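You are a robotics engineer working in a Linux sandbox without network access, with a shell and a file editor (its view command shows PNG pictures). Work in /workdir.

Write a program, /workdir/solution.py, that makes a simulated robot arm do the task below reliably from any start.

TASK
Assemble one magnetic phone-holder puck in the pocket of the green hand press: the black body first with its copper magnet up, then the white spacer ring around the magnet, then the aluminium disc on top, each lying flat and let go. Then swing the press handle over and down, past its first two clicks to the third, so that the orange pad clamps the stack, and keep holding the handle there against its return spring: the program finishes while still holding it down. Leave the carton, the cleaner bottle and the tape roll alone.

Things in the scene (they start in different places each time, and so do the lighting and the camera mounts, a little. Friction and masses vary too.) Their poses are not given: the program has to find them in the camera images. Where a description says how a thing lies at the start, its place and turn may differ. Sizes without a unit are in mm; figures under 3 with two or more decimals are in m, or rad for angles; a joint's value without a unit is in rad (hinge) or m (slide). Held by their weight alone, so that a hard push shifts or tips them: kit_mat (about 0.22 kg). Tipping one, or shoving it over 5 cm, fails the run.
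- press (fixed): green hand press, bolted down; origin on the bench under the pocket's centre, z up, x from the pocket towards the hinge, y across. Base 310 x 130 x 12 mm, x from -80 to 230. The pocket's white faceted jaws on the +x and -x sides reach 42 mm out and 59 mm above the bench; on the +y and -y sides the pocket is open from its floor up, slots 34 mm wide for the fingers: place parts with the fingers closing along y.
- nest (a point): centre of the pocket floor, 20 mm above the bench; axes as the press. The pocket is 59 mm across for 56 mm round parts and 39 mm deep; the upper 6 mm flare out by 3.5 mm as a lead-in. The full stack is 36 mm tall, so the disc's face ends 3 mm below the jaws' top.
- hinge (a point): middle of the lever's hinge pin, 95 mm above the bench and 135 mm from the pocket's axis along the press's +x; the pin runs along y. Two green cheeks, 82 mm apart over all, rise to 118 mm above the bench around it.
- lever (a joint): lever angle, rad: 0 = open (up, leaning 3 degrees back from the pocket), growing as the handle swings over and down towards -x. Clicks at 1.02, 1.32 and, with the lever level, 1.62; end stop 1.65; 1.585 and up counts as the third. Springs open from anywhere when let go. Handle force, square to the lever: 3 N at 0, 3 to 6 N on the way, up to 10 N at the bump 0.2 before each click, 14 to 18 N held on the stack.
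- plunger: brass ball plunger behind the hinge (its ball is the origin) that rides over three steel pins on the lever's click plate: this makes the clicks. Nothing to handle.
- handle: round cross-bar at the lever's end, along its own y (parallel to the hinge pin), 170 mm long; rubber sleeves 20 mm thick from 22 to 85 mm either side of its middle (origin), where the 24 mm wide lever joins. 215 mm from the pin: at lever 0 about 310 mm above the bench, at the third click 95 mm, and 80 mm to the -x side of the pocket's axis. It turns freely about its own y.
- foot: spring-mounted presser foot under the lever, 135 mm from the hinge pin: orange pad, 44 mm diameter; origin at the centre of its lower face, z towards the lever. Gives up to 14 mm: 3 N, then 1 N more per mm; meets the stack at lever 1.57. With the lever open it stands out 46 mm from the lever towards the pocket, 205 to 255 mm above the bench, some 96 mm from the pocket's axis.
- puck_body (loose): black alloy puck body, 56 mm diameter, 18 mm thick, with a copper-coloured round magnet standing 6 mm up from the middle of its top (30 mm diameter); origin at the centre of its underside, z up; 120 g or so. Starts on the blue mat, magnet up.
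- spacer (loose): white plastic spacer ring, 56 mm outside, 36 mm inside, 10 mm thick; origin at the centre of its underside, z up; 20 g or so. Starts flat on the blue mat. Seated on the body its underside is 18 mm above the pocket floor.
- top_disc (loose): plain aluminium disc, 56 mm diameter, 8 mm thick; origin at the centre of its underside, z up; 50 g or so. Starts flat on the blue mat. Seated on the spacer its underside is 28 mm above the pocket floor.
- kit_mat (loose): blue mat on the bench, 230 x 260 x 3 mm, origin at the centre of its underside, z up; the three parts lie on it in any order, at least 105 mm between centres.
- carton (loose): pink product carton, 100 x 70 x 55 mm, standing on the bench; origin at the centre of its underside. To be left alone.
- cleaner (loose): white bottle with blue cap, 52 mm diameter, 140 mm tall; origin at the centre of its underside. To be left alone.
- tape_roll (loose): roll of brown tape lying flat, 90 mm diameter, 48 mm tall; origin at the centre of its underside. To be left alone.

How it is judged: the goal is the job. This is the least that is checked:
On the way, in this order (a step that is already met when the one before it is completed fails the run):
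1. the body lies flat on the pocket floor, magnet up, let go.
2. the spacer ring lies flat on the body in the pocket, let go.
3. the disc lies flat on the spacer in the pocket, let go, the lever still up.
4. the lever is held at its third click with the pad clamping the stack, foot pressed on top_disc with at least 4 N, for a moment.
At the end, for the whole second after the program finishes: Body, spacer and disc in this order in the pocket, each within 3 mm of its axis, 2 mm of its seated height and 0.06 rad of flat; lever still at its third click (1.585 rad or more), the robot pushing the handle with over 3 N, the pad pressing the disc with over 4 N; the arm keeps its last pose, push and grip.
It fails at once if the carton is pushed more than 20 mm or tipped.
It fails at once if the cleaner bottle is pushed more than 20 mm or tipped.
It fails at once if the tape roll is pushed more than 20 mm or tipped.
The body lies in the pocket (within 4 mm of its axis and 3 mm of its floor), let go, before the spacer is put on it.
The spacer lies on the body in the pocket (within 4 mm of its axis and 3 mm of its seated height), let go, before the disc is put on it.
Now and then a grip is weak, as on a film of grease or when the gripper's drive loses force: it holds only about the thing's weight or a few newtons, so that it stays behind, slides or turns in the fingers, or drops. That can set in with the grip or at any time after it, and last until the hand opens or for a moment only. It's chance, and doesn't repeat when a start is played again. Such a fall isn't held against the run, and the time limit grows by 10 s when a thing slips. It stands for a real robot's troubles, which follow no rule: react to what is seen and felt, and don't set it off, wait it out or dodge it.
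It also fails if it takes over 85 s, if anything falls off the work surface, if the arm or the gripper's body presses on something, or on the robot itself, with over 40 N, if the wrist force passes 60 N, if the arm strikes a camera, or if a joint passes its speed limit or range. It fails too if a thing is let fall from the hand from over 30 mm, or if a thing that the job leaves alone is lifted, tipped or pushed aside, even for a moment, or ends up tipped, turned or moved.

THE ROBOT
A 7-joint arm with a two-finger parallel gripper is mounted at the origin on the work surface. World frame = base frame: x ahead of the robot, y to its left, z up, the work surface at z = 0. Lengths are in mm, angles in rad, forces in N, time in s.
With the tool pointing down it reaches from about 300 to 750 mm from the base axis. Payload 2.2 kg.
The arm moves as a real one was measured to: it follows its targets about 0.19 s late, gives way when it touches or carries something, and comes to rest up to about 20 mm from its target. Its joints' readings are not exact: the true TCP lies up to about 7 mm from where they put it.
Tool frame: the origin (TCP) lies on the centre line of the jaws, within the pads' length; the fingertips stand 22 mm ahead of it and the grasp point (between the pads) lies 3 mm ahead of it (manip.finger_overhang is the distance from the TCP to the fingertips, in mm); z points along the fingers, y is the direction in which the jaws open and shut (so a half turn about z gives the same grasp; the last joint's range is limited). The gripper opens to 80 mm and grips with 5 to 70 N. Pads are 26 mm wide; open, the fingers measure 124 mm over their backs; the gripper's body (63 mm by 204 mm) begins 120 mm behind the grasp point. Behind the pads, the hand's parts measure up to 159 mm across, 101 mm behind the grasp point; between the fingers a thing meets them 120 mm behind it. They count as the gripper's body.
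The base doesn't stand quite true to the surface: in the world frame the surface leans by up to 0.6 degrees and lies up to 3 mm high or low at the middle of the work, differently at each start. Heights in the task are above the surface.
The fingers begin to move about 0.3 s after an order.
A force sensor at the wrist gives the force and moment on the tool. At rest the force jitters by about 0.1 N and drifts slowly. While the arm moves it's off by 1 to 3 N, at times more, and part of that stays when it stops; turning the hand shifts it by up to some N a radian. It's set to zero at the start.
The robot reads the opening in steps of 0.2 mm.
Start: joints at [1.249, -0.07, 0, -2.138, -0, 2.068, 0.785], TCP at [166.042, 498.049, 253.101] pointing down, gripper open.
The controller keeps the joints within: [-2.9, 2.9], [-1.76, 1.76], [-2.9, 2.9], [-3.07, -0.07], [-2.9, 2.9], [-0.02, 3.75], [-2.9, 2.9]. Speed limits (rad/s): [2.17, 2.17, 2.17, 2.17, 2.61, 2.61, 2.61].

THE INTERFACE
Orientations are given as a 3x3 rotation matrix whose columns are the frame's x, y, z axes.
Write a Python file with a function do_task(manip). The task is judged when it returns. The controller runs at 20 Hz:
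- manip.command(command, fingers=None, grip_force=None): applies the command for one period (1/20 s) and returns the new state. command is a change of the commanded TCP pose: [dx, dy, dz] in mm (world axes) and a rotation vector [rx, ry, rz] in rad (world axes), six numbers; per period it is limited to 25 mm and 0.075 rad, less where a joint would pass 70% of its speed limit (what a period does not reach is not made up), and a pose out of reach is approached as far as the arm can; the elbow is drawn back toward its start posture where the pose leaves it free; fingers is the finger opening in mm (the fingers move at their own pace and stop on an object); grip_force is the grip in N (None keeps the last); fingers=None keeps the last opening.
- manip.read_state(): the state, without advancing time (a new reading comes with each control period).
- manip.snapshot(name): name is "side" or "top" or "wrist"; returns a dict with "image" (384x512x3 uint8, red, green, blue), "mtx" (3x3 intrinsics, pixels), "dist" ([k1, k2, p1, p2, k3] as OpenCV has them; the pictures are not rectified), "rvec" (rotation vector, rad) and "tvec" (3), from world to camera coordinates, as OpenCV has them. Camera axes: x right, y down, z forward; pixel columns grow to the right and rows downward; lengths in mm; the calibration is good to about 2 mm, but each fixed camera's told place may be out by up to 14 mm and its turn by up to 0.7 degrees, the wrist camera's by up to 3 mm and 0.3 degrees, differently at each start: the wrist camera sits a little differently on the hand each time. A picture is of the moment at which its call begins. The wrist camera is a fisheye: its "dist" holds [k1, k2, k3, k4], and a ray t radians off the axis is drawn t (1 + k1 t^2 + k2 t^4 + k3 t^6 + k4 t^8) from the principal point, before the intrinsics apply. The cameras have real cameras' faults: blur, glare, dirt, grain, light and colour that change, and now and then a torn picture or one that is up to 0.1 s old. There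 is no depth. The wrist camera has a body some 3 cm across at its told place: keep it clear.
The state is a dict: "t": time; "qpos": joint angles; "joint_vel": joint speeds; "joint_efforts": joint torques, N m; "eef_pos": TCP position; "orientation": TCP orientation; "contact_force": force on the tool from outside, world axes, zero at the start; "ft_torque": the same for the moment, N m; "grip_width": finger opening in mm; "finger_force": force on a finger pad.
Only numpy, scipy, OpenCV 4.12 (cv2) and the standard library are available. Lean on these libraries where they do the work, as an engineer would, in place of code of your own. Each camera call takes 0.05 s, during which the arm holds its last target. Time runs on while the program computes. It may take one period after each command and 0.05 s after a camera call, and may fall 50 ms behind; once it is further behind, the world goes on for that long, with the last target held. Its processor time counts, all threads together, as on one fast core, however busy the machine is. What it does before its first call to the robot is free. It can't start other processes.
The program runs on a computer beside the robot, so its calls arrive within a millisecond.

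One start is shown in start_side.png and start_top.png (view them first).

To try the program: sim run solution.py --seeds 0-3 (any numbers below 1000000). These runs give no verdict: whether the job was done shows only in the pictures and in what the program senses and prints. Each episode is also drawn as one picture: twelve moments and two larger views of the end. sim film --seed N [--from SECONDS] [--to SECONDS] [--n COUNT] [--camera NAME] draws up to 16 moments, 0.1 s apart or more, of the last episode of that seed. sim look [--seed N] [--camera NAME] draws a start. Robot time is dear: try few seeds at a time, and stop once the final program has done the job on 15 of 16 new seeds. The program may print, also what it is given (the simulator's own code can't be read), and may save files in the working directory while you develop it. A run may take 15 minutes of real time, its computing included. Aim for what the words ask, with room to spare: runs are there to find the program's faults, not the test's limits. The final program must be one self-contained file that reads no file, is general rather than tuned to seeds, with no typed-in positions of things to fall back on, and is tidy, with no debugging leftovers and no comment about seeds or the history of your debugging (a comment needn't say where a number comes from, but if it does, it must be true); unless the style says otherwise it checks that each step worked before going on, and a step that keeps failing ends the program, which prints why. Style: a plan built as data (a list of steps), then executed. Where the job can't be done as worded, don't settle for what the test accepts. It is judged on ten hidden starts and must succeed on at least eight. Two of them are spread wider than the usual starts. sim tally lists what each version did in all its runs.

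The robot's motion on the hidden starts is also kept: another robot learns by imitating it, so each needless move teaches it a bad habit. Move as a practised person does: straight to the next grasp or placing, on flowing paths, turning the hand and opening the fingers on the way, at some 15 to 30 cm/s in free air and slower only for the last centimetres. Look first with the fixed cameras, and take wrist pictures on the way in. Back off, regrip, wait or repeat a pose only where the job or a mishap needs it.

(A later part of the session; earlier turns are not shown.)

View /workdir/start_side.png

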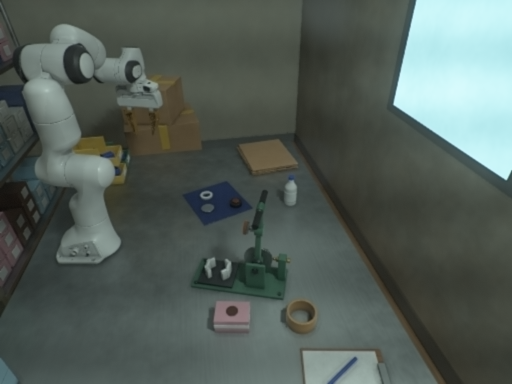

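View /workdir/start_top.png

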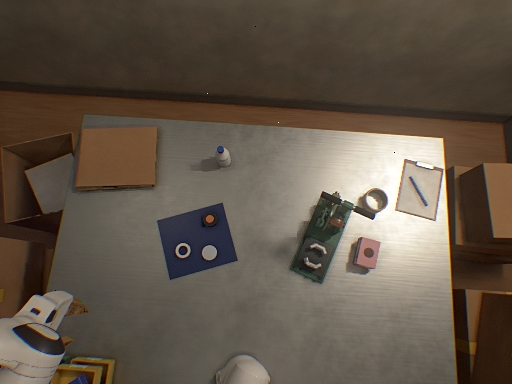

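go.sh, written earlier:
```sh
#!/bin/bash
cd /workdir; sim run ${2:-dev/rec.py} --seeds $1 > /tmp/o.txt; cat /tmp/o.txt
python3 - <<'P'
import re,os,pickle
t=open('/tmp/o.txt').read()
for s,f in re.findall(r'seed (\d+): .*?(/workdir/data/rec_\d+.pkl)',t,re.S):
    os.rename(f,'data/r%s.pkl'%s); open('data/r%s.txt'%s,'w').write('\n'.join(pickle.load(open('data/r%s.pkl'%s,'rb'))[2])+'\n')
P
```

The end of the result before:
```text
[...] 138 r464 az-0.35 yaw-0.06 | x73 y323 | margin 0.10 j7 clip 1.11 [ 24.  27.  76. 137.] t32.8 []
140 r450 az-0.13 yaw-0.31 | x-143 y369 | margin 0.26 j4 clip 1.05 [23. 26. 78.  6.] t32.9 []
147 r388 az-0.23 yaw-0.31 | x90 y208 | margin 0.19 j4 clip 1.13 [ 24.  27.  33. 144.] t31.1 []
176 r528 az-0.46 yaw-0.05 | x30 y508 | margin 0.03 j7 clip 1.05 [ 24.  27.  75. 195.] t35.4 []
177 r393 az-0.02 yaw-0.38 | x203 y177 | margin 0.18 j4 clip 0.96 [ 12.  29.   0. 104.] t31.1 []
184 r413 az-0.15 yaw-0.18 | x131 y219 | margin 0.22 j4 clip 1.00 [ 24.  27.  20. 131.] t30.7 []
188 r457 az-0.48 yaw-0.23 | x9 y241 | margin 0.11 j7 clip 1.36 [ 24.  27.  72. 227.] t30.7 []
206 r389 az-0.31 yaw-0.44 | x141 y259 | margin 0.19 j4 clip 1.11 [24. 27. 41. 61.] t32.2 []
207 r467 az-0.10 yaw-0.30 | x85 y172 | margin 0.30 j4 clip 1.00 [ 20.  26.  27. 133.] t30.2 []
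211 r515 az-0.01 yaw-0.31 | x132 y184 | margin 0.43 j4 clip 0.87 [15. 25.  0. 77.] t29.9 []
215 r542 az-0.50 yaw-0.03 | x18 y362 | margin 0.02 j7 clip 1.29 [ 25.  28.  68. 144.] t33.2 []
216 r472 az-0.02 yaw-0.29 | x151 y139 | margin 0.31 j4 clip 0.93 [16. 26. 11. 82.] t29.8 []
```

```bash
cd /workdir && PYTHONPATH=dev python3 - <<'E'
from ed import *
between('''    def beside_press(self''','''    def on_handle''','''    def crowding(self, point):
        """From 0 to 1: how near a hand on its way to this point comes to the raised handle's end."""
        x, y, _ = self.in_press(point)
        return np.interp(np.hypot(max(HINGE[0] - x, 0), abs(y) - HANDLE_END), [120, 190], [1, 0])

    def beside_press(self, point, height):
        """A control point between the pocket and point that keeps the hand clear of the lever."""
        x, y, _ = self.in_press(point)
        detour = self.crowding(point)
        return self.at_press(min(x / 2, 10.0), (0.6 + 0.7 * detour) * y, height - 15 * detour + FINGER_TIP)

    def way_to(self, spot):
        """Control points from wherever the hand is to straight above spot."""
        here = self.arm.aim[:3]
        hover = spot[2] + FINGER_TIP + np.interp(self.crowding(spot), [0, 1], [HOVER, LOW_HOVER])
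        if apart(here, self.press) < 90 and apart(spot, self.press) > 120:
            out = level(here, self.press[2] + 160)
            return [here + 10 * UP, out, self.beside_press(spot, 110), level(spot, hover)]
        clear = FINGER_TIP + max(spot[2] + 60, self.press[2] + (110 if apart(here, self.press) < 150 else 0))
        if here[2] < clear and apart(here, spot) > 10:
            return [here + 5 * UP, level(here, clear + 20), level(spot, clear + 20)]
        return [level(spot, max(clear, min(here[2], hover)))]

''')
rep('''HOVER = 160.0  # height of the control point from which the hand comes down on a part
''','''HOVER, LOW_HOVER = 160.0, 70.0  # heights to come down on a part from: in the open, and by the handle
''')
rep('HANDLE_Y, HANDLE_WIDTH = -52.0, 20.0','HANDLE_Y, HANDLE_END, HANDLE_WIDTH = -52.0, 85.0, 20.0')
save()
E
python3 dev/wide.py 0 120 1.3; echo;  python3 dev/wide.py 0 120 1.0
```

```text
103 r502 az-0.53 yaw-0.13 | x30 y575 | margin 0.03 j7 clip 0.99 [ 25.  27.  75. 234.] t36.4 []
111 r427 az-0.23 yaw-0.15 | x173 y134 | margin 0.25 j4 clip 1.20 [24. 27.  2. 97.] t31.0 []
120 r560 az-0.43 yaw-0.14 | x-8 y407 | margin 0.08 j7 clip 1.08 [ 25.  27.  75. 136.] t34.1 []
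123 r521 az-0.71 yaw-0.47 | x-100 y441 | margin 0.09 j7 clip 1.16 [ 24.  26.  76. 119.] t34.8 []
128 r522 az-0.34 yaw-0.40 | x86 y254 | margin 0.47 j4 clip 0.89 [24. 27. 78. 25.] t30.9 []
129 r394 az-0.21 yaw-0.19 | x252 y187 | margin 0.21 j4 clip 1.04 [ 23.  26.  26. 103.] t32.8 []
135 r488 az-0.59 yaw0.00 | x227 y535 | margin 0.03 j7 clip 0.85 [ 25.  27.  64. 126.] t36.2 []
138 r464 az-0.35 yaw-0.06 | x73 y323 | margin 0.10 j7 clip 1.11 [ 24.  27.  76. 137.] t32.8 []
140 r450 az-0.13 yaw-0.31 | x-143 y369 | margin 0.26 j4 clip 1.05 [23. 26. 78.  6.] t32.9 []
147 r388 az-0.23 yaw-0.31 | x90 y208 | margin 0.19 j4 clip 1.13 [ 23.  27.  45. 142.] t31.3 []
176 r528 az-0.46 yaw-0.05 | x30 y508 | margin 0.03 j7 clip 1.05 [ 24.  27.  75. 195.] t35.4 []
177 r393 az-0.02 yaw-0.38 | x203 y177 | margin 0.18 j4 clip 0.96 [ 26.  29.  28. 104.] t31.3 []
184 r413 az-0.15 yaw-0.18 | x131 y219 | margin 0.22 j4 clip 1.00 [ 24.  28.  35. 131.] t31.2 []
188 r457 az-0.48 yaw-0.23 | x9 y241 | margin 0.11 j7 clip 1.36 [ 24.  27.  72. 227.] t30.7 []
207 r467 az-0.10 yaw-0.30 | x85 y172 | margin 0.30 j4 clip 0.99 [ 23.  26.  28. 132.] t30.6 []
211 r515 az-0.01 yaw-0.31 | x132 y184 | margin 0.43 j4 clip 0.85 [23. 25. 23. 78.] t30.4 []
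215 r542 az-0.50 yaw-0.03 | x18 y362 | margin 0.02 j7 clip 1.29 [ 25.  28.  68. 144.] t33.2 []
216 r472 az-0.02 yaw-0.29 | x151 y139 | margin 0.31 j4 clip 0.93 [18. 26. 11. 82.] t30.0 []

103 r490 az-0.47 yaw-0.18 | x-2 y510 | margin 0.08 j7 clip 1.02 [ 25.  28.  77. 236.] t35.2 []
111 r435 az-0.24 yaw-0.19 | x129 y178 | margin 0.26 j4 clip 1.28 [24. 27. 36. 92.] t31.6 []
128 r508 az-0.32 yaw-0.39 | x55 y269 | margin 0.43 j4 clip 0.91 [24. 26. 77. 26.] t31.0 []
129 r410 az-0.23 yaw-0.22 | x180 y218 | margin 0.23 j4 clip 0.96 [ 24.  27.  36. 107.] t32.1 []
135 r478 az-0.52 yaw-0.08 | x154 y497 | margin 0.03 j7 clip 0.86 [ 24.  28.  72. 124.] t35.2 []
140 r452 az-0.16 yaw-0.31 | x-124 y357 | margin 0.27 j4 clip 1.05 [24. 27. 78.  7.] t32.6 []
176 r512 az-0.42 yaw-0.12 | x-1 y461 | margin 0.08 j7 clip 1.18 [ 24.  27.  77. 201.] t34.5 []
196 r437 az-0.50 yaw-0.19 | x-8 y443 | margin 0.06 j7 clip 1.36 [ 22.  25.  72. 168.] t34.4 []
211 r501 az-0.06 yaw-0.32 | x91 y216 | margin 0.39 j4 clip 0.91 [23. 25. 39. 77.] t30.4 []
215 r521 az-0.45 yaw-0.10 | x-1 y346 | margin 0.03 j7 clip 1.36 [ 25.  27.  72. 145.] t33.1 []
216 r468 az-0.08 yaw-0.31 | x105 y177 | margin 0.30 j4 clip 0.87 [24. 26. 50. 82.] t30.4 []
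```

```bash
cd /workdir && python3 - <<'E'
import pickle,cv2,numpy as np,solution as S
shot=pickle.load(open('data/s3.pkl','rb'))['top']; L=dict(l.split() for l in open('dev/looks.txt')); ims=[]
for s,sp,pr,bo in pickle.load(open('dev/scenes.pkl','rb')):
    if s in(140,128,175):
        im=cv2.imread(L[str(s)]); P=S.Picture(shot); cv2.circle(im,tuple(int(u) for u in P.project(S.level(bo,140))),8,(0,255,255),1); ims.append(im); print(s,bo)
cv2.imwrite('dev/o.png',np.hstack(ims))
E
```

View /workdir/dev/o.png

```text
128 [770.9991994  170.58347802   0.        ]
140 [299.63594076 208.50925745   0.        ]
175 [738.49138846 132.65769859   0.        ]
```

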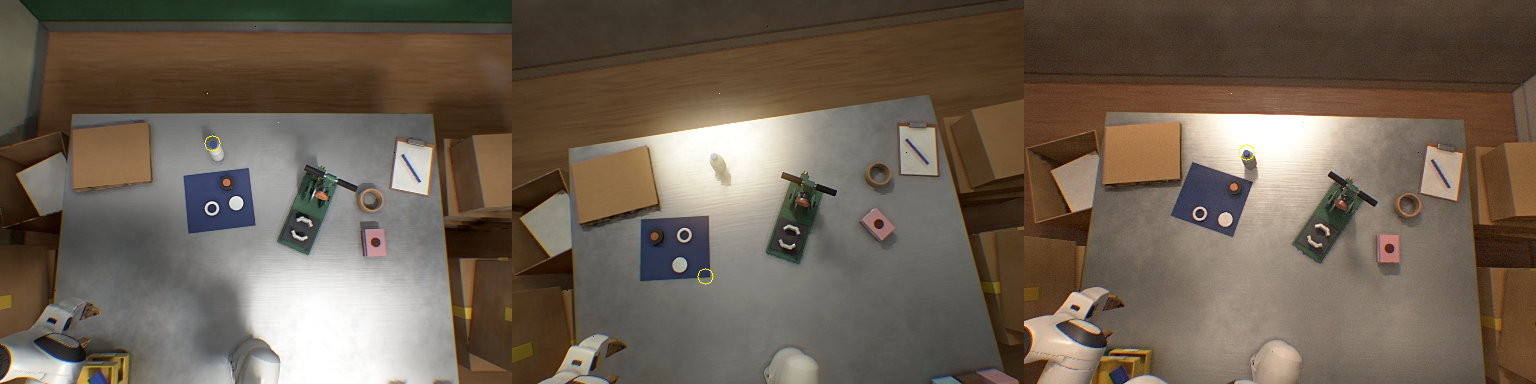

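```bash
cd /workdir && PYTHONPATH=dev python3 - <<'E'
from ed import *
rep('''        weight = contrast / (contrast + 0.3 + 0.25 * np.median(contrast)) * (np.abs(offsets[best]) < window - 0.6 * grain)
''','''        inside = np.abs(offsets[best]) < window - 0.6 * grain
        weight = inside * contrast / (contrast + 0.3 + 0.25 * np.median(contrast))
''')
rep('''    middle, rim = (picture.colour(points, origin, picture.bearing(origin)) for points in (arc(6, 24, 0, 20), arc(24, 18, 0, 20)))
''','''    middle, rim = (picture.colour(points, origin, picture.bearing(origin))
                   for points in (arc(6, 24, 0, 20), arc(24, 18, 0, 20)))
''')
rep('''    origin, yaw, share = fit_edges(picture, PRESS_OUTLINE''','''    origin, yaw, _ = fit_edges(picture, PRESS_OUTLINE''')
rep('''        if part.name not in self.spots or np.linalg.norm(arm.tips - self.spots[part.name]) < 9 and arm.width > PART_WIDTH:
            return
''','''        if part.name not in self.spots:
            return
        if np.linalg.norm(arm.tips - self.spots[part.name]) < 9 and arm.width > PART_WIDTH:
            return  # the open fingers are around it already
''')
rep('''    def check_depth(self, gap):
''','''    def check_depth(self, gap):
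        """Correct the camera's heights by the gap at which a seat was felt."""
''')
rep('''    def take_handle(self):
''','''    def take_handle(self):
        """Rise past the presser foot and close the fingers on one of the handle's sleeves."""
''')
rep('''            points = [arm.aim[:3] + 20 * UP, level(arm.aim, self.press[2] + 190), self.at_press(10, HANDLE_Y, 345)] + points
''','''            rise = [arm.aim[:3] + 20 * UP, level(arm.aim, self.press[2] + 190), self.at_press(10, HANDLE_Y, 345)]
            points = rise + points
''')
rep('''    def survey(self):
''','''    def survey(self):
        """Find the parts, the press and the bottle in the median of three top camera pictures."""
''')
rep('''    def lever_angle(self):
''','''    def lever_angle(self):
        """The lever's angle, going by where the hand is."""
''')
rep('''    def travel(self, route):
''','''    def travel(self, route):
        """Run along the whole route, in free air."""
''')
rep('''    def brake(self):
''','''    def brake(self):
        """Slow down to a halt over a few periods."""
''')
save()
E
awk 'length>120{print NR": "length}' solution.py; python3 -m pyflakes solution.py 2>&1 | head; grep -n "print" solution.py; dev/go.sh 135,124 2>&1 | cut -c1-200
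```

```text
1009:            print(f"{job.arm.time:.1f} s, {step.name}: {mishap}")
1011:                print(f"Giving up: could not {step.name} in {MAX_TRIES} tries.")
1014:    print(f"Done at {job.arm.time:.1f} s: holding the handle down with {job.arm.force[2]:.0f} N.")
seed 135: ran (41.55 s, 0.25 s of it while the program computed)
  peaks (forces smoothed over 0.04 s; joint_speed as a share of its limit): {'wrist_N': 21.44, 'joint_speed': 0.59}
  printed:
    15.30 15.3 s, seat the spacer: the grip went weak
    20.75 20.8 s, seat the spacer: the spacer does not show on top of the stack
    40.25 Done at 40.2 s: holding the handle down with 21 N.
    /workdir/data/rec_1799229870280.pkl
seed 124: ran (33.77 s, 0.23 s of it while the program computed)
  peaks (forces smoothed over 0.04 s; joint_speed as a share of its limit): {'wrist_N': 28.58, 'joint_speed': 0.61}
  printed:
    32.48 Done at 32.5 s: holding the handle down with 20 N.
    /workdir/data/rec_1799229851837.pkl
seed 124 drawn, picture: /workdir/pics/film_39_124.png
seed 135 drawn, picture: /workdir/pics/film_39_135.png
2 run
```

```bash
cd /workdir && python3 dev/show.py 135 19 27; cat > dev/stack.py <<'E'
import pickle,sys,numpy as np,cv2; sys.path[:0]=['.','dev']
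import solution as S
np.set_printoptions(precision=2,suppress=True)
ims=[]
for n in sys.argv[1:]:
    log,pics,lines=pickle.load(open('data/r%s.pkl'%n,'rb')); t=np.array([s['t'] for s in log]); q=np.array([s['qpos'] for s in log])
    print(n,'min q7',q[:,6].min(),'min q4',q[:,3].min())
    for name,st,p in pics:
        i=np.searchsorted(t,st['t']-.01)
        if name=='wrist' and st['grip_width']>57 and min(s['grip_width'] for s in log[max(i-6,0):i+1])<55 and st['eef_pos'][1]<150:
            P=S.Picture(p); tips=st['eef_pos']+22*st['orientation'][:,2]; yaw=np.arctan2(st['orientation'][1,0],st['orientation'][0,0])-np.pi
            im=cv2.resize(p['image'][90:260,170:370,::-1],None,fx=1.5,fy=1.5); cv2.putText(im,'%s %.1f'%(n,st['t']),(5,15),0,.5,(0,0,255),2); ims.append(im)
ims+=[ims[0]*0]*(-len(ims)%6); cv2.imwrite('dev/o3.png',np.vstack([np.hstack(ims[i:i+6]) for i in range(0,len(ims),6)]))
E
python3 dev/stack.py 135 124 2 3 4 5 6 7
```

View /workdir/dev/o3.png

View /workdir/pics/film_39_135.png

```text
135 min q7 -2.7917944144948272 min q4 -2.577263400214752
124 min q7 -2.4695081184460372 min q4 -2.85183712829408
2 min q7 -2.3856035514082845 min q4 -2.6620347595719953
3 min q7 -2.337430666370857 min q4 -2.8888899737459783
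4 min q7 -2.1220109430968037 min q4 -2.7650372108976375
5 min q7 -2.3341918525268923 min q4 -2.669927075379468
6 min q7 -2.434543522046309 min q4 -2.7285604999258624
7 min q7 -1.8517632391909367 min q4 -2.626874296495333
```

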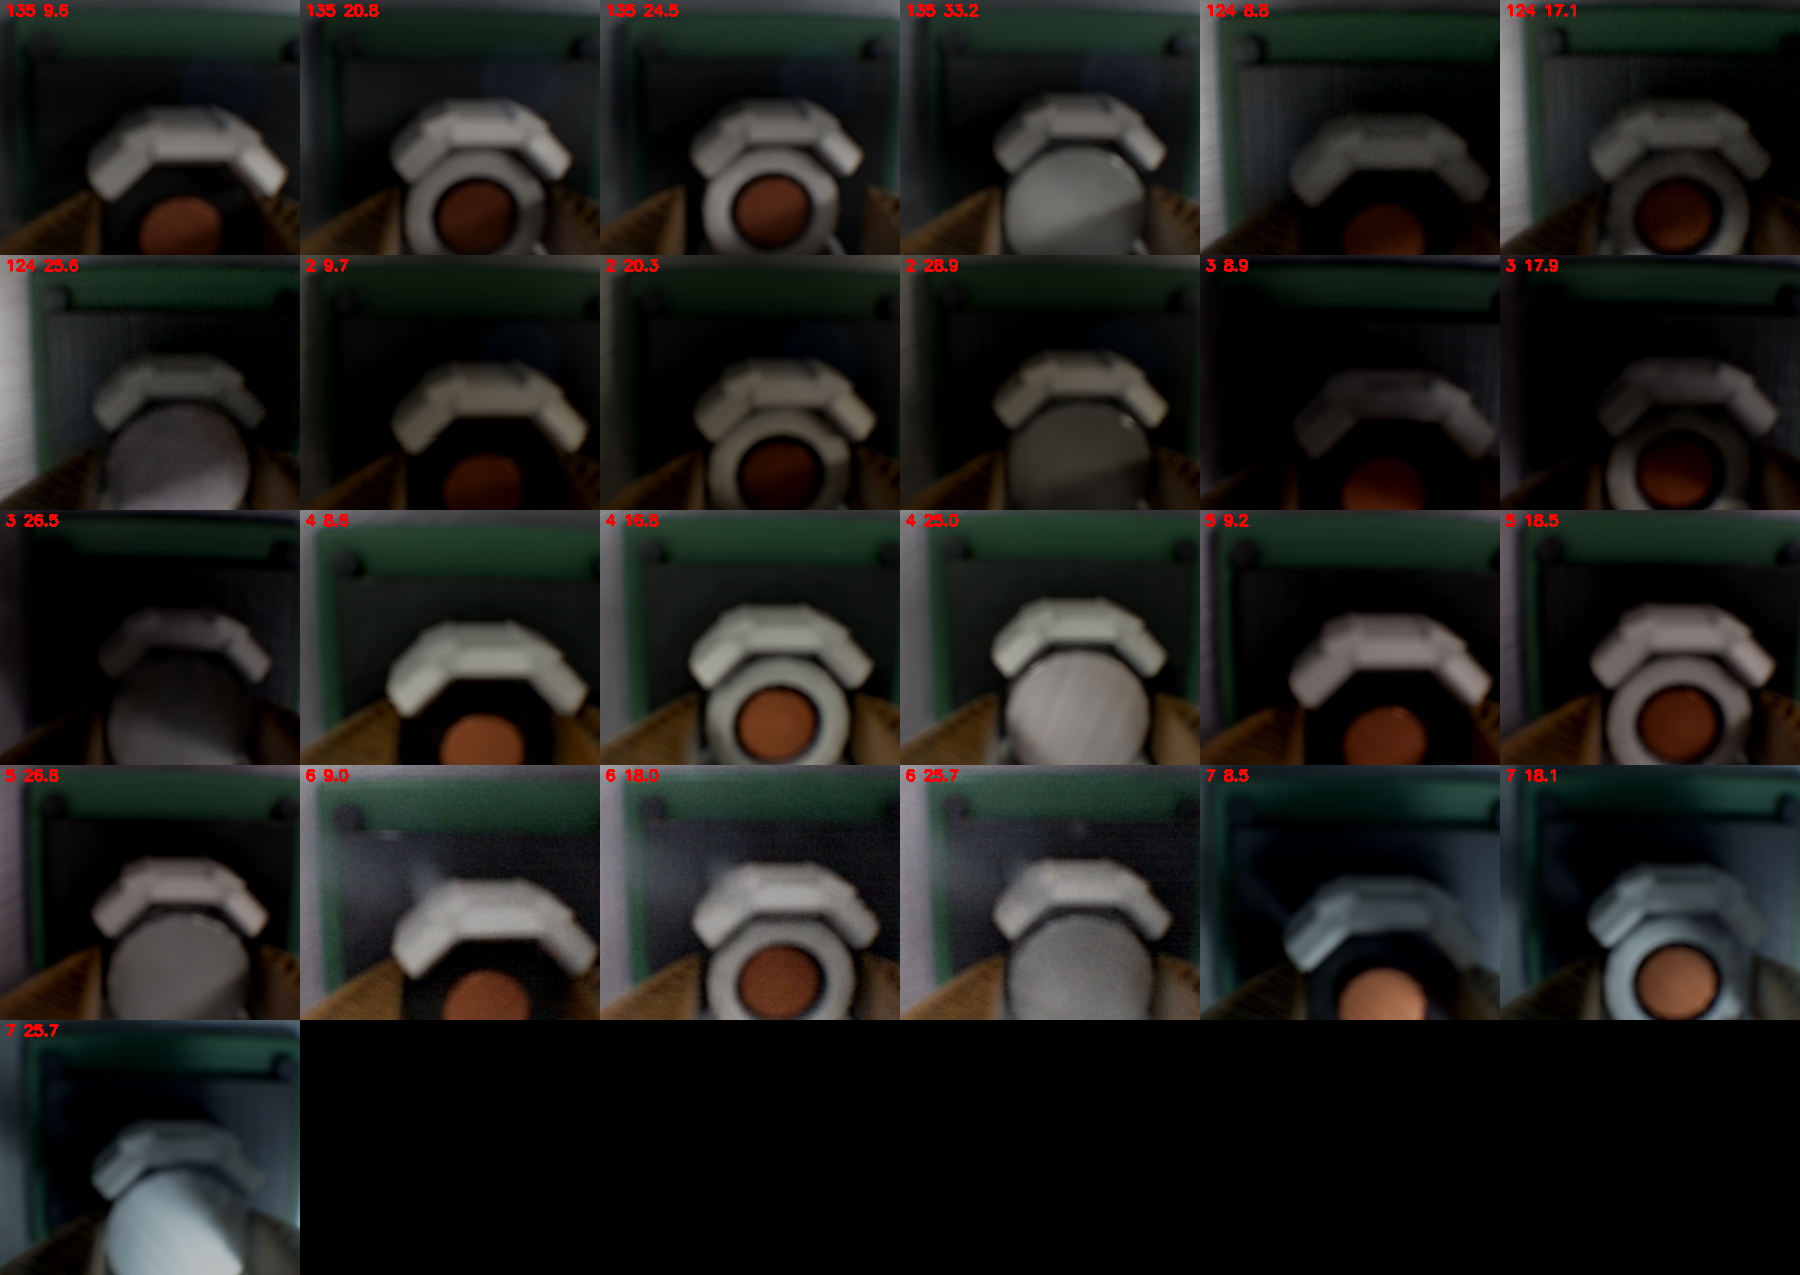

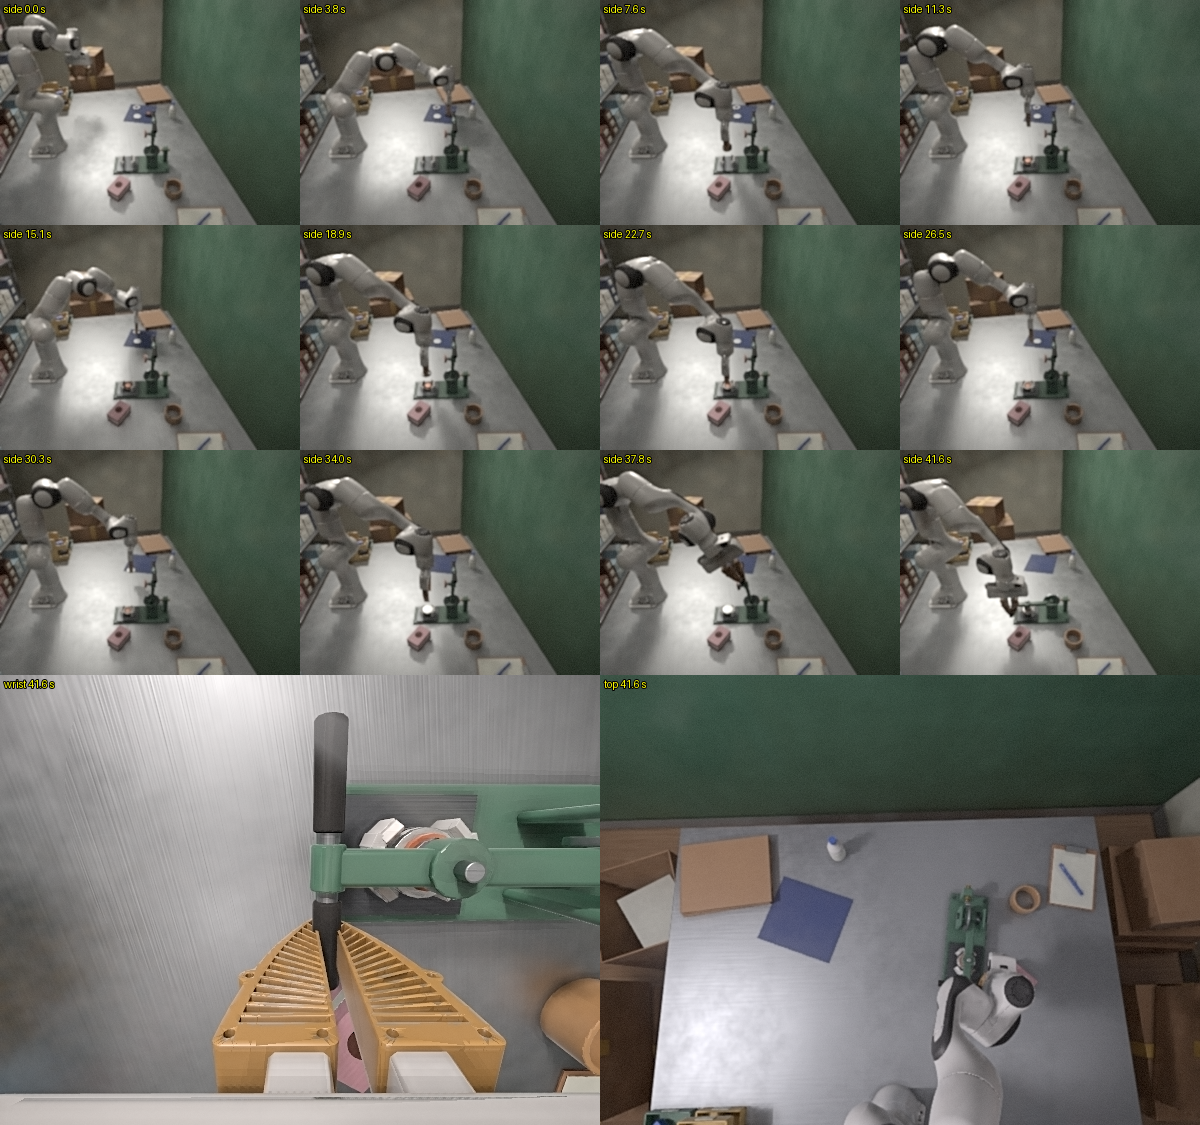

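```bash
cd /workdir && cat > dev/stack2.py <<'E'
import pickle,sys,numpy as np,cv2; sys.path[:0]=['.','dev']
import solution as S
np.set_printoptions(precision=2,suppress=True,linewidth=200)
rows=[]
for n in sys.argv[1:]:
    log,pics,lines=pickle.load(open('data/r%s.pkl'%n,'rb')); t=np.array([s['t'] for s in log]); seen=[]; k=0
    for name,st,p in pics:
        if name=='top': 
            if not seen: press=S.survey_bench(S.Picture(p))[1]
            continue
        i=np.searchsorted(t,st['t']-.01); P=S.Picture(p)
        if S.apart(st['eef_pos'],press)>70: continue
        if st['grip_width']<55:
            r=S.sight_press(P,press,15 if seen else 35)
            if r is not None: seen.append(r); press=np.median(seen[-5:],0)
        elif seen:
            c=lambda e:P.colour(e,press[:3],press[3])
            mid,ring,jaw,plate,front=[c(e) for e in (S.arc(5,47,0,20),S.arc(23,45,0,20),S.line((-36,-12),(-36,12),57,20),S.line((-56,-30),(-56,30),20,20),S.arc(23,47,np.pi,20))]
            print(n,'%.1f z%.0f'%(st['t'],st['eef_pos'][2]),S.top_of_stack(P,press).name.ljust(7),'copper %.2f'%((mid-jaw)@[1,0,-1]),'old %.2f'%(ring.mean()-(jaw.mean()+plate.mean())/2),'ring-mid',ring-mid,'front-mid',front-mid,'front-jaw %.2f'%(front-jaw).mean())
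E
python3 dev/stack2.py 135 124 2 3 4 5 6 7 8 9 10 11 | sort -k4,4 -s
```

```text
135 9.6 z47 body    copper 1.22 old -1.57 ring-mid [-1.53 -0.79 -0.26] front-mid [-1.18 -0.47 -0.07] front-jaw -2.14
135 20.8 z66 body    copper 1.17 old -0.04 ring-mid [0.12 0.78 1.23] front-mid [0.54 1.22 1.69] front-jaw -0.42
124 8.8 z45 body    copper 1.37 old -1.24 ring-mid [-1.58 -0.86 -0.12] front-mid [-1.58 -0.86 -0.12] front-jaw -1.86
2 9.7 z48 body    copper 1.02 old -1.14 ring-mid [-1.22 -0.26  0.  ] front-mid [-1.22 -0.26  0.  ] front-jaw -2.10
3 8.9 z40 body    copper 1.25 old -0.68 ring-mid [-1.93 -1.15 -0.56] front-mid [-1.93 -1.15 -0.56] front-jaw -1.15
4 8.6 z49 body    copper 1.09 old -1.76 ring-mid [-2.31 -1.73 -1.15] front-mid [-2.31 -1.73 -1.15] front-jaw -2.57
5 9.2 z43 body    copper 1.28 old -1.31 ring-mid [-2.06 -1.32 -0.69] front-mid [-2.06 -1.32 -0.69] front-jaw -2.44
6 9.0 z48 body    copper 1.01 old -0.85 ring-mid [-1.35 -0.72 -0.18] front-mid [-1.99 -1.45 -1.02] front-jaw -2.38
7 8.5 z47 body    copper 0.89 old -0.99 ring-mid [-2.31 -2.22 -1.79] front-mid [-2.19 -1.61 -1.12] front-jaw -1.29
8 12.6 z46 body    copper 1.53 old -1.08 ring-mid [-1.71 -0.83 -0.12] front-mid [-1.71 -0.83 -0.12] front-jaw -2.16
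9 13.1 z48 body    copper 1.15 old -1.37 ring-mid [-1.79 -1.1  -0.56] front-mid [-1.79 -1.1  -0.56] front-jaw -2.25
10 59.5 z133 body    copper 0.50 old -0.98 ring-mid [-0.61 -0.44 -0.23] front-mid [-0.67 -0.48 -0.23] front-jaw -1.46
135 33.2 z75 disc    copper -0.02 old 0.14 ring-mid [-0.5  -0.49 -0.49] front-mid [-0.16 -0.15 -0.16] front-jaw -0.13
124 25.6 z74 disc    copper -0.06 old 0.77 ring-mid [0.35 0.35 0.35] front-mid [-0.18 -0.26 -0.28] front-jaw -0.44
2 28.9 z71 disc    copper 0.02 old 0.09 ring-mid [-0.39 -0.42 -0.41] front-mid [-0.07 -0.07 -0.07] front-jaw -0.59
3 26.5 z69 disc    copper -0.02 old 0.89 ring-mid [0.35 0.36 0.36] front-mid [-0.59 -0.68 -0.73] front-jaw -0.84
4 25.0 z77 disc    copper 0.00 old 0.55 ring-mid [-0.14 -0.16 -0.17] front-mid [-0.13 -0.14 -0.16] front-jaw -0.22
5 26.8 z70 disc    copper -0.03 old 0.56 ring-mid [-0.22 -0.24 -0.26] front-mid [-0.18 -0.2  -0.2 ] front-jaw -0.55
6 25.7 z77 disc    copper -0.01 old 0.38 ring-mid [-0.02 -0.01 -0.01] front-mid [-0.2  -0.2  -0.22] front-jaw -0.49
7 25.7 z75 disc    copper 0.10 old 1.55 ring-mid [-0.18 -0.14 -0.12] front-mid [-0.45 -0.39 -0.35] front-jaw 0.46
8 35.8 z74 disc    copper -0.03 old 0.43 ring-mid [-0.7  -0.72 -0.74] front-mid [-0.13 -0.13 -0.14] front-jaw -0.07
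9 36.4 z75 disc    copper 0.02 old 0.18 ring-mid [-0.25 -0.28 -0.32] front-mid [-0.2  -0.19 -0.22] front-jaw -0.64
10 6.8 z153 disc    copper 0.13 old -0.62 ring-mid [0.69 0.61 0.46] front-mid [0.17 0.29 0.22] front-jaw -1.59
10 11.7 z193 disc    copper 0.06 old -0.96 ring-mid [-0.08 -0.09 -0.11] front-mid [-0.18 -0.2  -0.22] front-jaw -1.66
10 24.7 z138 disc    copper 0.06 old -1.00 ring-mid [-0.11 -0.13 -0.13] front-mid [-0.19 -0.2  -0.22] front-jaw -1.67
10 50.0 z46 disc    copper 0.15 old -1.29 ring-mid [-0.3  -0.27 -0.28] front-mid [-0.34 -0.34 -0.41] front-jaw -1.99
10 58.9 z136 disc    copper 0.05 old -1.00 ring-mid [-0.11 -0.13 -0.12] front-mid [-0.16 -0.2  -0.2 ] front-jaw -1.66
10 66.6 z137 disc    copper 0.11 old 0.58 ring-mid [1.66 1.73 1.76] front-mid [1.67 1.73 1.75] front-jaw -0.06
10 77.3 z137 disc    copper 0.09 old 0.57 ring-mid [1.68 1.77 1.76] front-mid [1.68 1.77 1.75] front-jaw -0.05
11 6.6 z145 disc    copper 0.09 old -0.91 ring-mid [0.22 0.06 0.13] front-mid [0.09 0.06 0.22] front-jaw -1.73
11 17.7 z146 disc    copper 0.07 old -0.92 ring-mid [-1.65 -1.61 -1.82] front-mid [-1.92 -1.86 -1.89] front-jaw -1.94
135 21.7 z135 spacer  copper 0.97 old 0.80 ring-mid [0.3  0.89 1.27] front-mid [0.39 0.97 1.35] front-jaw -0.05
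135 24.5 z76 spacer  copper 0.98 old 0.21 ring-mid [-0.03  0.54  0.89] front-mid [0.42 1.01 1.39] front-jaw -0.05
124 17.1 z64 spacer  copper 1.37 old 0.73 ring-mid [0.58 1.34 1.93] front-mid [-0.08  0.68  1.22] front-jaw -0.59
2 20.3 z62 spacer  copper 0.95 old 0.04 ring-mid [0.18 1.05 0.98] front-mid [0.89 1.82 1.81] front-jaw -0.18
3 17.9 z59 spacer  copper 1.51 old 1.18 ring-mid [0.35 1.15 1.82] front-mid [-0.63  0.04  0.6 ] front-jaw -0.57
4 16.8 z68 spacer  copper 1.09 old 0.64 ring-mid [0.13 0.7  1.2 ] front-mid [0.08 0.66 1.16] front-jaw -0.18
5 18.5 z61 spacer  copper 1.33 old 0.87 ring-mid [0.23 0.88 1.5 ] front-mid [0.26 0.92 1.58] front-jaw -0.26
6 18.0 z67 spacer  copper 1.04 old 0.63 ring-mid [0.31 0.88 1.32] front-mid [0.16 0.72 1.15] front-jaw -0.33
7 18.1 z66 spacer  copper 0.89 old 1.40 ring-mid [-0.05  0.46  0.81] front-mid [-0.25  0.27  0.64] front-jaw 0.35
8 19.5 z92 spacer  copper 1.40 old 0.73 ring-mid [0.44 1.37 1.73] front-mid [0.55 1.5  1.88] front-jaw -0.22
8 20.6 z139 spacer  copper 1.25 old 0.91 ring-mid [0.18 0.89 1.36] front-mid [0.19 0.89 1.35] front-jaw -0.18
9 20.0 z96 spacer  copper 1.39 old 0.63 ring-mid [0.44 1.12 1.79] front-mid [0.51 1.19 1.87] front-jaw -0.21
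9 21.1 z139 spacer  copper 1.11 old 0.82 ring-mid [0.33 0.92 1.41] front-mid [0.27 0.85 1.35] front-jaw -0.17
11 18.8 z129 spacer  copper 1.16 old 0.80 ring-mid [0.23 0.9  1.35] front-mid [0.16 0.84 1.29] front-jaw -0.08
```

```bash
cd /workdir && PYTHONPATH=dev python3 - <<'E'
from ed import *
between('''    middle, ring, jaw, plate = (''','''def find_parts''','''    middle, ring, jaw = (picture.colour(points, press[:3], press[3]) for points in (
        arc(5, 47, 0, 20), arc(23, 45, 0, 20), line((-36, -12), (-36, 12), 57, 20)))
    if (middle - jaw) @ [1, 0, -1] < 0.35:  # no copper
        return DISC
    return SPACER if ring.mean() > middle.mean() else BODY


''')
save()
s=open('dev/inj.py').read()
s=s.replace("    rec.Tap.command=command\n","""    rec.Tap.command=command
    plan=S.PLAN[:]
    def bad(job,part):
        S.Job.grip(job,part)
        if 'jam'+part.name not in st['done']: st['done'].add('jam'+part.name); job.held_at=job.held_at+CFG['jam'][part.name]; print('INJECT jam',part.name)
    S.PLAN[:]=[p._replace(action=bad) if p.action is S.Job.grip and p.arguments[0].name in CFG.get('jam',{}) else p for p in plan]
""").replace("finally: rec.Tap.command=orig","finally: rec.Tap.command=orig; S.PLAN[:]=plan")
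open('dev/inj.py','w').write(s)
E
echo '{"jam":{"body":[9,0,0],"disc":[-9,0,0]}}' > dev/fault.json; dev/go.sh 111 dev/inj.py | cut -c1-200
echo '{"spacer":[120,999],"disc":[6,30],"handle":["weak",0.9]}' > dev/fault.json; dev/go.sh 175 dev/inj.py | cut -c1-200
```

```text
seed 111: ran (44.62 s, 0.22 s of it while the program computed)
  peaks (forces smoothed over 0.04 s; joint_speed as a share of its limit): {'wrist_N': 27.93, 'joint_speed': 0.61}
  printed:
    INJECT jam body
    12.12 12.1 s, seat the body: the body stuck 36 mm above its seat
    24.12 24.1 s, seat the spacer: the grip went weak
    INJECT jam disc
    43.32 Done at 43.3 s: holding the handle down with 21 N.
    /workdir/data/rec_1799230011820.pkl
seed 111 drawn, picture: /workdir/pics/film_40_111.png
1 run
seed 175: ran (48.49 s, 0.24 s of it while the program computed)
  peaks (forces smoothed over 0.04 s; joint_speed as a share of its limit): {'wrist_N': 27.28, 'joint_speed': 0.59}
  printed:
    INJECT spacer 15.19
    15.99 16.0 s, seat the spacer: the spacer slipped out of the fingers
    INJECT disc 29.99
    30.79 30.8 s, seat the disc: the disc slipped out of the fingers
    INJECT handle 39.44
    42.69 42.7 s, swing the lever to the third click: the grip went weak
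    47.19 Done at 47.2 s: holding the handle down with 22 N.
    /workdir/data/rec_1799230092706.pkl
seed 175 drawn, picture: /workdir/pics/film_41_175.png
1 run
```

```bash
cd /workdir && python3 dev/show.py 111 0 44; python3 dev/stack.py 111 175; python3 dev/moved.py 111 175 135 124
```

View /workdir/dev/o.png

View /workdir/pics/film_41_175.png

View /workdir/dev/o3.png

```text
111 min q7 -2.3223517528475077 min q4 -2.8314980250851836
175 min q7 -2.164056430745807 min q4 -2.785305323601149
111 mat shift mm [-0.9 -2.6] area ratio 0.994 turn deg -0.2
175 mat shift mm [-0.6 -1.4] area ratio 0.997 turn deg 0.3
135 mat shift mm [-1.5 -3.6] area ratio 0.988 turn deg -0.4
124 mat shift mm [-0.6 -1.8] area ratio 0.989 turn deg 0.0
```

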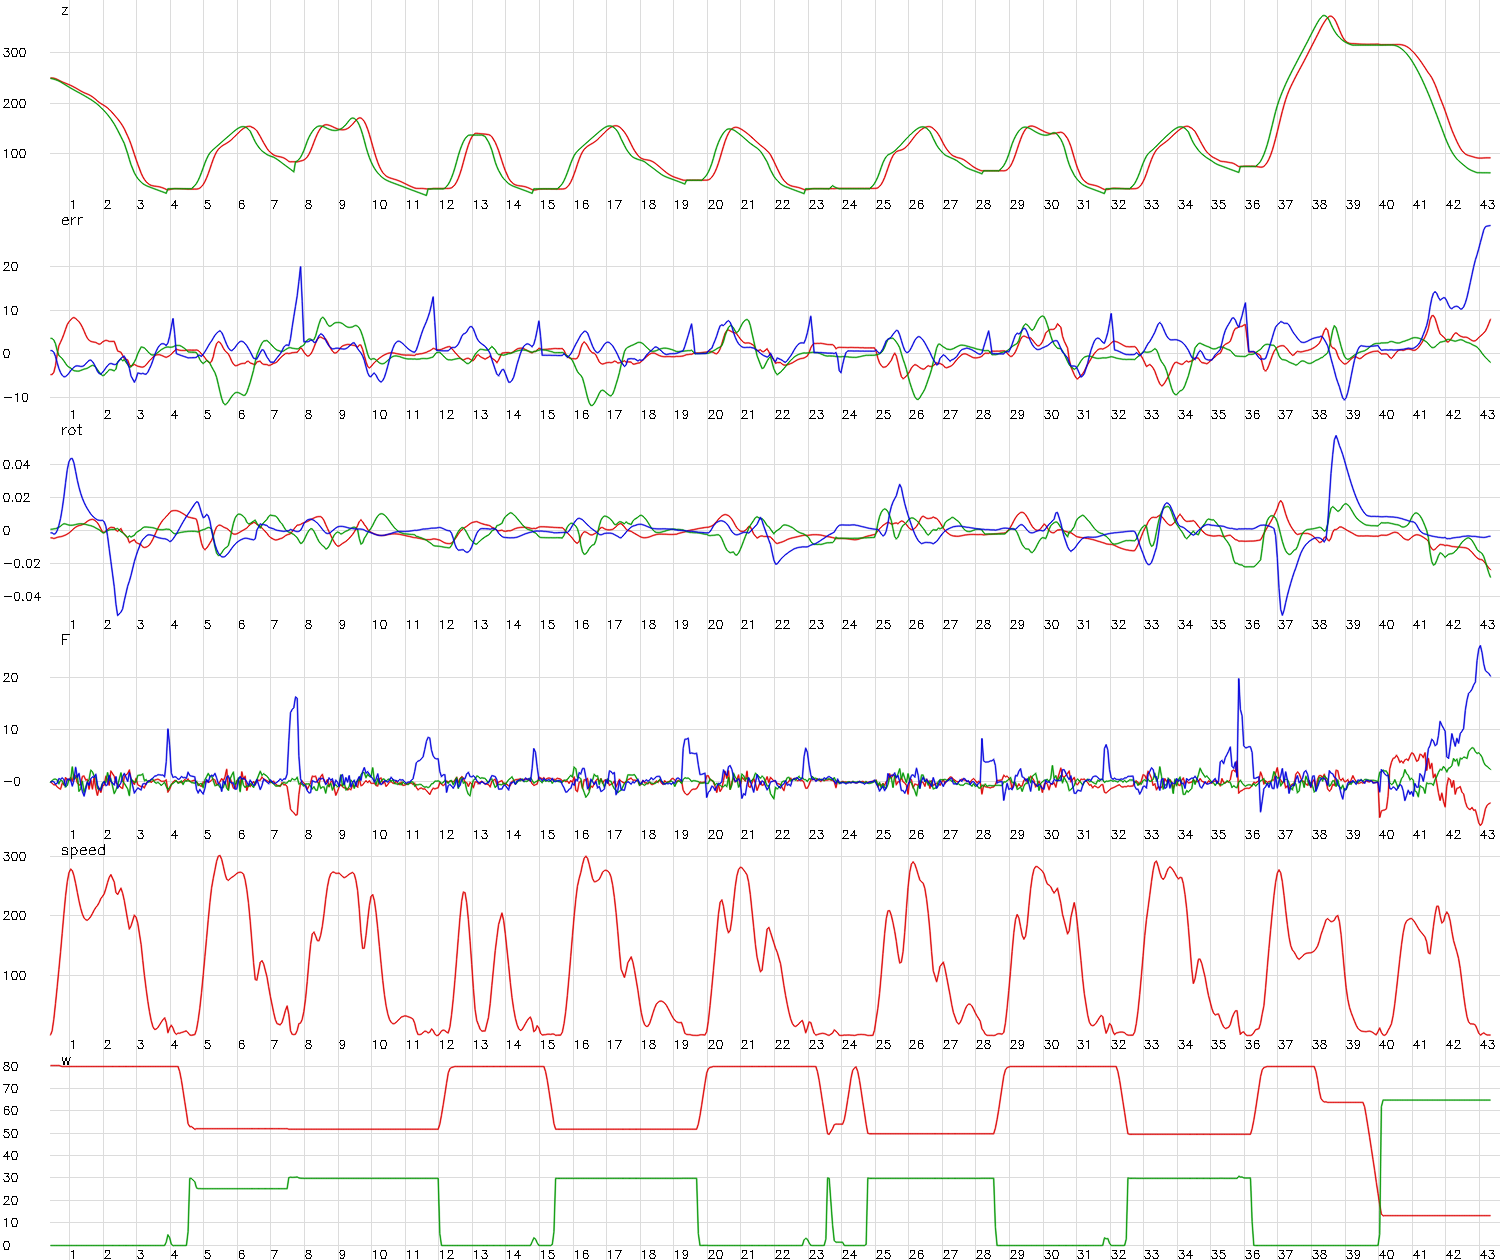

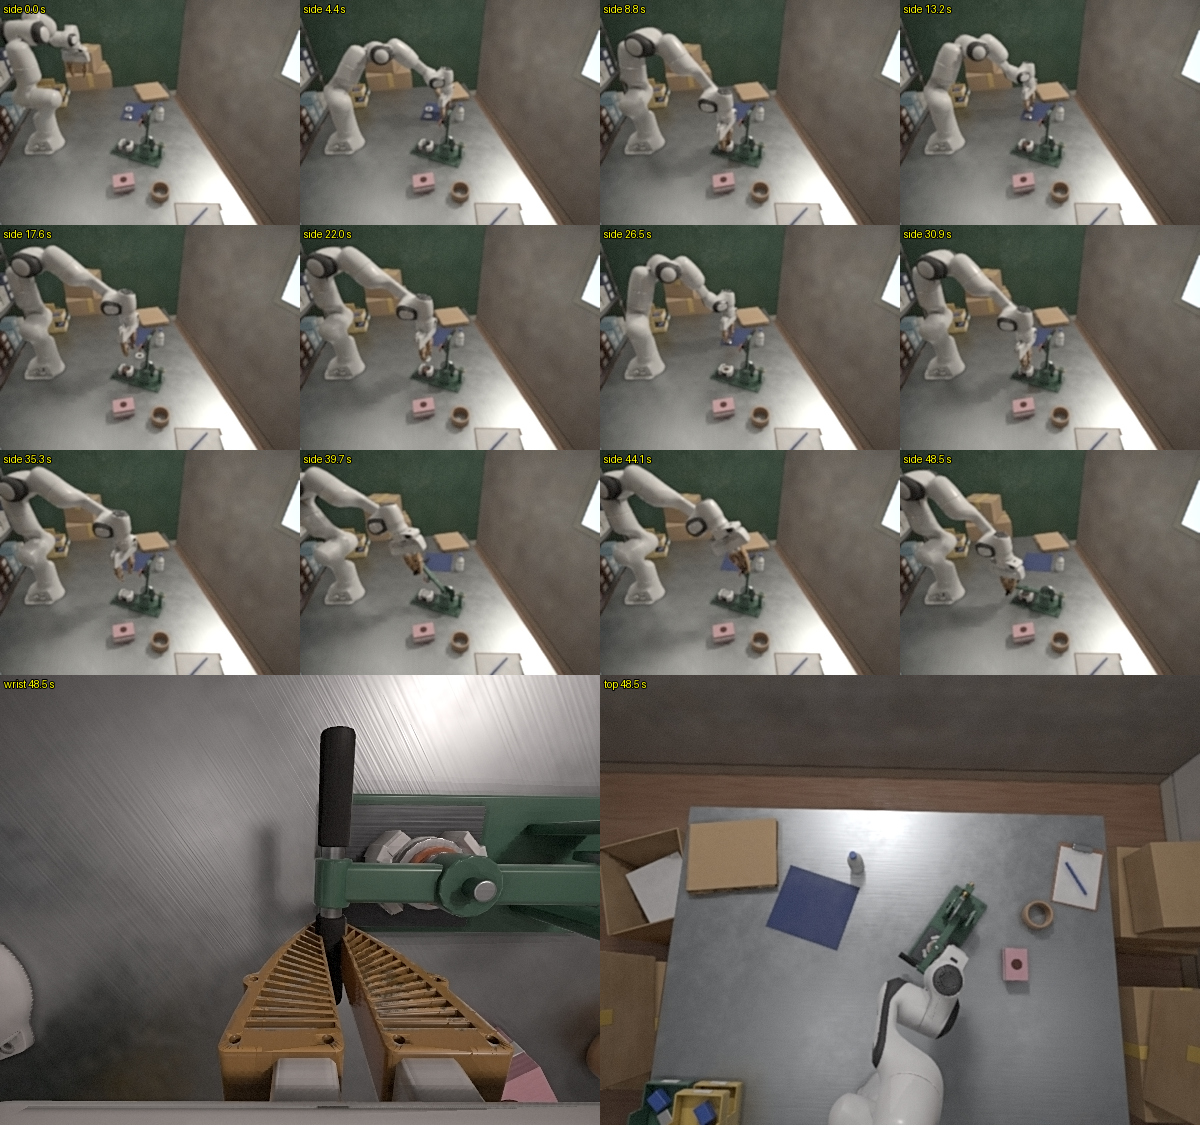

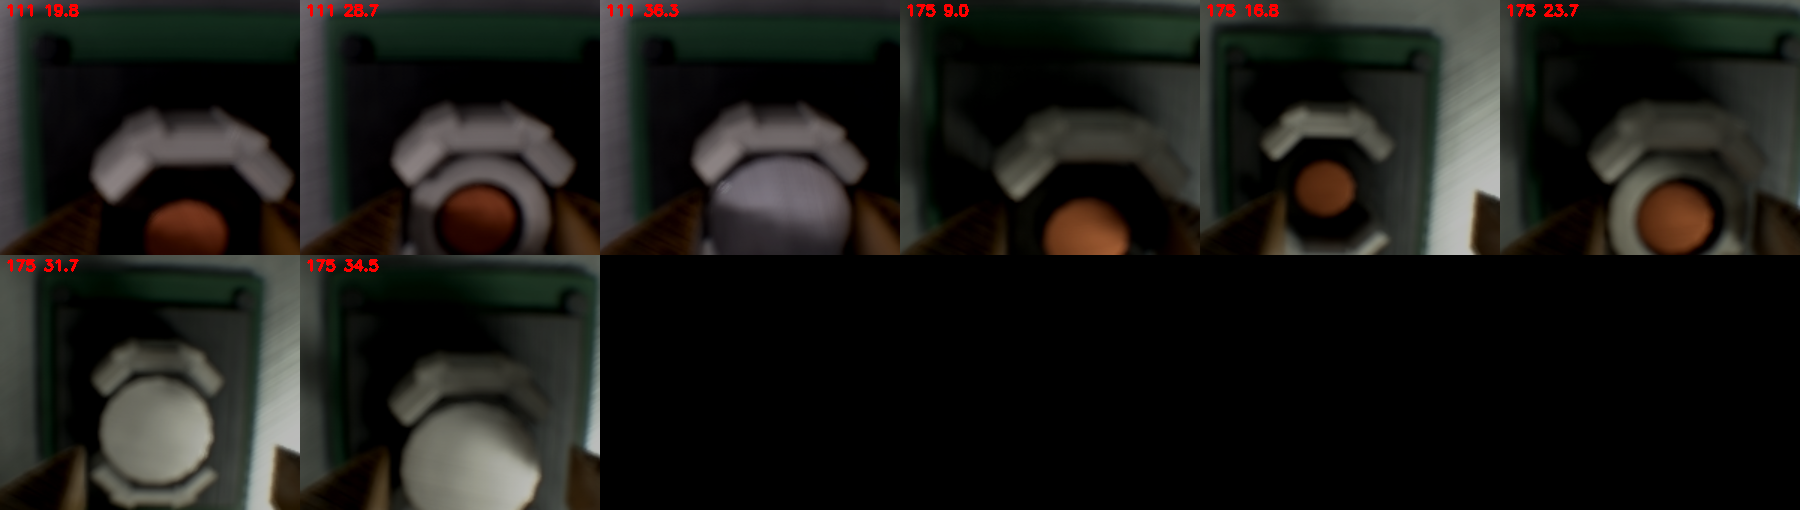

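```bash
cd /workdir && PYTHONPATH=dev python3 - <<'E'
from ed import *
rep('''            self.put_back(part)
''','')
rep('''        """Lay a badly held part down where it came from, to take it afresh."""
        arm = self.arm
''','''        """If a mishap left the part in the fingers, lay it down where it came from to take it afresh."""
        arm = self.arm
        if not arm.holds(PART_WIDTH):
            return
''')
between('''# After a mishap the plan''','''    Step("take the handle"''','''# After a mishap the plan resumes this many steps back. A part's first two steps move only after one.
Step = namedtuple("Step", "name action arguments back")

PLAN = [
    Step("survey the bench", Job.survey, (), 0),
    *(step for part in PARTS for step in (
        Step(f"put back the {part.name}", Job.put_back, (part,), 0),
        Step(f"locate the {part.name}", Job.locate, (part,), 1),
        Step(f"reach for the {part.name}", Job.reach, (part,), 2),
        Step(f"grip the {part.name}", Job.grip, (part,), 3),
        Step(f"seat the {part.name}", Job.place, (part,), 4))),
''')
rep('''# After a mishap the plan resumes this many steps back. A part's first two steps move only after one.
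''','''# back: how many steps earlier the plan resumes after a mishap.
# Putting back and locating do nothing unless a mishap has called for them.
''')
save()
E
echo '{"jam":{"spacer":[10,0,0]}}' > dev/fault.json; dev/go.sh 178 dev/inj.py | cut -c1-200; sed -n 1,70p solution.py
```

```text
seed 178: ran (45.76 s, 0.26 s of it while the program computed)
  peaks (forces smoothed over 0.04 s; joint_speed as a share of its limit): {'wrist_N': 25.13, 'joint_speed': 0.57}
  printed:
    INJECT jam spacer
    16.91 16.9 s, seat the spacer: the spacer stuck 19 mm above its seat
    44.46 Done at 44.5 s: holding the handle down with 22 N.
    /workdir/data/rec_1799230214546.pkl
seed 178 drawn, picture: /workdir/pics/film_42_178.png
1 run
"""Assemble a phone-holder puck in the hand press and hold the press shut.

The top camera gives a first fix on the parts and the press, the wrist camera refines it on
the way in, and heights are found by touch. Lengths are in mm, angles in rad, forces in N.
A hand pose is (x, y, z, yaw, tilt): fingers down, turned by yaw about the vertical, then
tilted about the hand's own x axis.
"""
from collections import Counter, deque, namedtuple

import cv2
import numpy as np
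from scipy.interpolate import BSpline
from scipy.ndimage import gaussian_filter1d
from scipy.spatial.transform import Rotation

UP = np.array([0.0, 0.0, 1.0])

# Robot
PERIOD = 0.05
MAX_MOVE, MAX_TURN = 24.0, 0.065  # per period
LAG, LAG_SPREAD = 0.225, 0.05  # how late the hand follows its aim, give or take
SERVO_LAG = 0.1  # the share of that lag which is left to the servo's drag
ERROR_GAIN = 0.25  # share of the position error that is added to the command at once
MOVE_TRIM, TURN_TRIM = 2.0, 1.5  # rates at which lasting errors are trimmed out, 1/s
FINGER_TIP = 22.0  # from the TCP to the fingertips
GRASP_POINT = 3.0  # from the TCP to the middle of the pads
OPEN = 80.0
HOVER, LOW_HOVER = 160.0, 70.0  # heights to come down on a part from: in the open, and by the handle
PART_GRIP, HANDLE_GRIP = 30.0, 65.0
CRUISE, CREEP, ACCELERATION, TURN_RATE = 270.0, 25.0, 600.0, 1.1
EASING = 3.2  # on the way in to a contact: speed gained per mm still to go, 1/s
TOUCH_FORCE, JAM_FORCE, BUMP_FORCE = 3.5, 14.0, 28.0
# Denavit-Hartenberg rows: a, d, twist in quarter turns.
LINKS = ((0, 333, 0), (0, 0, -1), (0, 316, 1), (82.5, 0, 1), (-82.5, 384, -1), (0, 0, 1), (88, 0, 1))
# The arm's servo as fitted to recorded moves, in SI units. Stiffness and damping have six
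# Cartesian terms, which act at the flange, followed by seven joint terms.
FLANGE = 177.0
STIFFNESS = np.array([750, 750, 750, 30, 30, 30, 76, 76, 98, 53, 70, 51, 19.0])
DAMPING = np.array([58, 58, 58, 3.7, 3.7, 3.7, 12.6, 15.3, 13.3, 12.0, 5.1, 4.2, 2.0])
FRICTION = np.array([1.5, 2.5, 1.1, 1.8, 1.6, 1.5, 1.0])
FRICTION_ONSET = 0.0025  # joint travel over which friction builds up
COMPENSATION = 0.8  # share of friction and drag that is made up for in advance
MAX_WRIST_TURN = 3.55  # hand yaw less the bearing from the base, with the last joint near its limit
# Corners of the open hand and its camera: tool x, tool y, height over the fingertips.
HAND_CORNERS = np.array([(sx * x, sy * y, z) for sx in (-1, 1) for sy in (-1, 1) for x, y, z in
                         ((13, 40, 0), (13, 48, 0), (13, 62, 40), (32, 80, 120), (32, 102, 139))] + [(91, -17, 170)])

# Things
PART_WIDTH = 56.0
MAT_TOP, BASE_TOP, POCKET_FLOOR, JAW_TOP = 3.0, 12.0, 20.0, 59.0
BOTTLE_RADIUS, BOTTLE_TOP = 26.0, 140.0
# The press as blocks on its centre line: x from, x to, half width, top.
PRESS_DECK = ((-80, 230, 65, BASE_TOP), (-60, 60, 55, POCKET_FLOOR), (-42, 42, 34, JAW_TOP))
PRESS_LEVER = (90, 230, 41, 320)
HINGE = np.array([135.0, 0.0, 95.0])
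LEVER_LENGTH, THIRD_CLICK = 215.0, 1.62
HANDLE_Y, HANDLE_END, HANDLE_WIDTH = -52.0, 85.0, 20.0
# Leaning the hand keeps the handle within reach: raised it is far off, lowered it may be close in.
RAISED_TILT, LOWERED_TILT = -0.6, 0.25
CLAMP_FORCE = 19.5  # more than it takes to hold the third click

# Where to look for a lost part from: x and y in the press's axes from where it was last, and height.
VANTAGES = ((0, 0, 110), (20, -110, 170), (20, 110, 170), (130, 0, 170), (-90, 0, 170))
MAX_TRIES = 4


class Mishap(Exception):
    """A step did not have its effect."""
```

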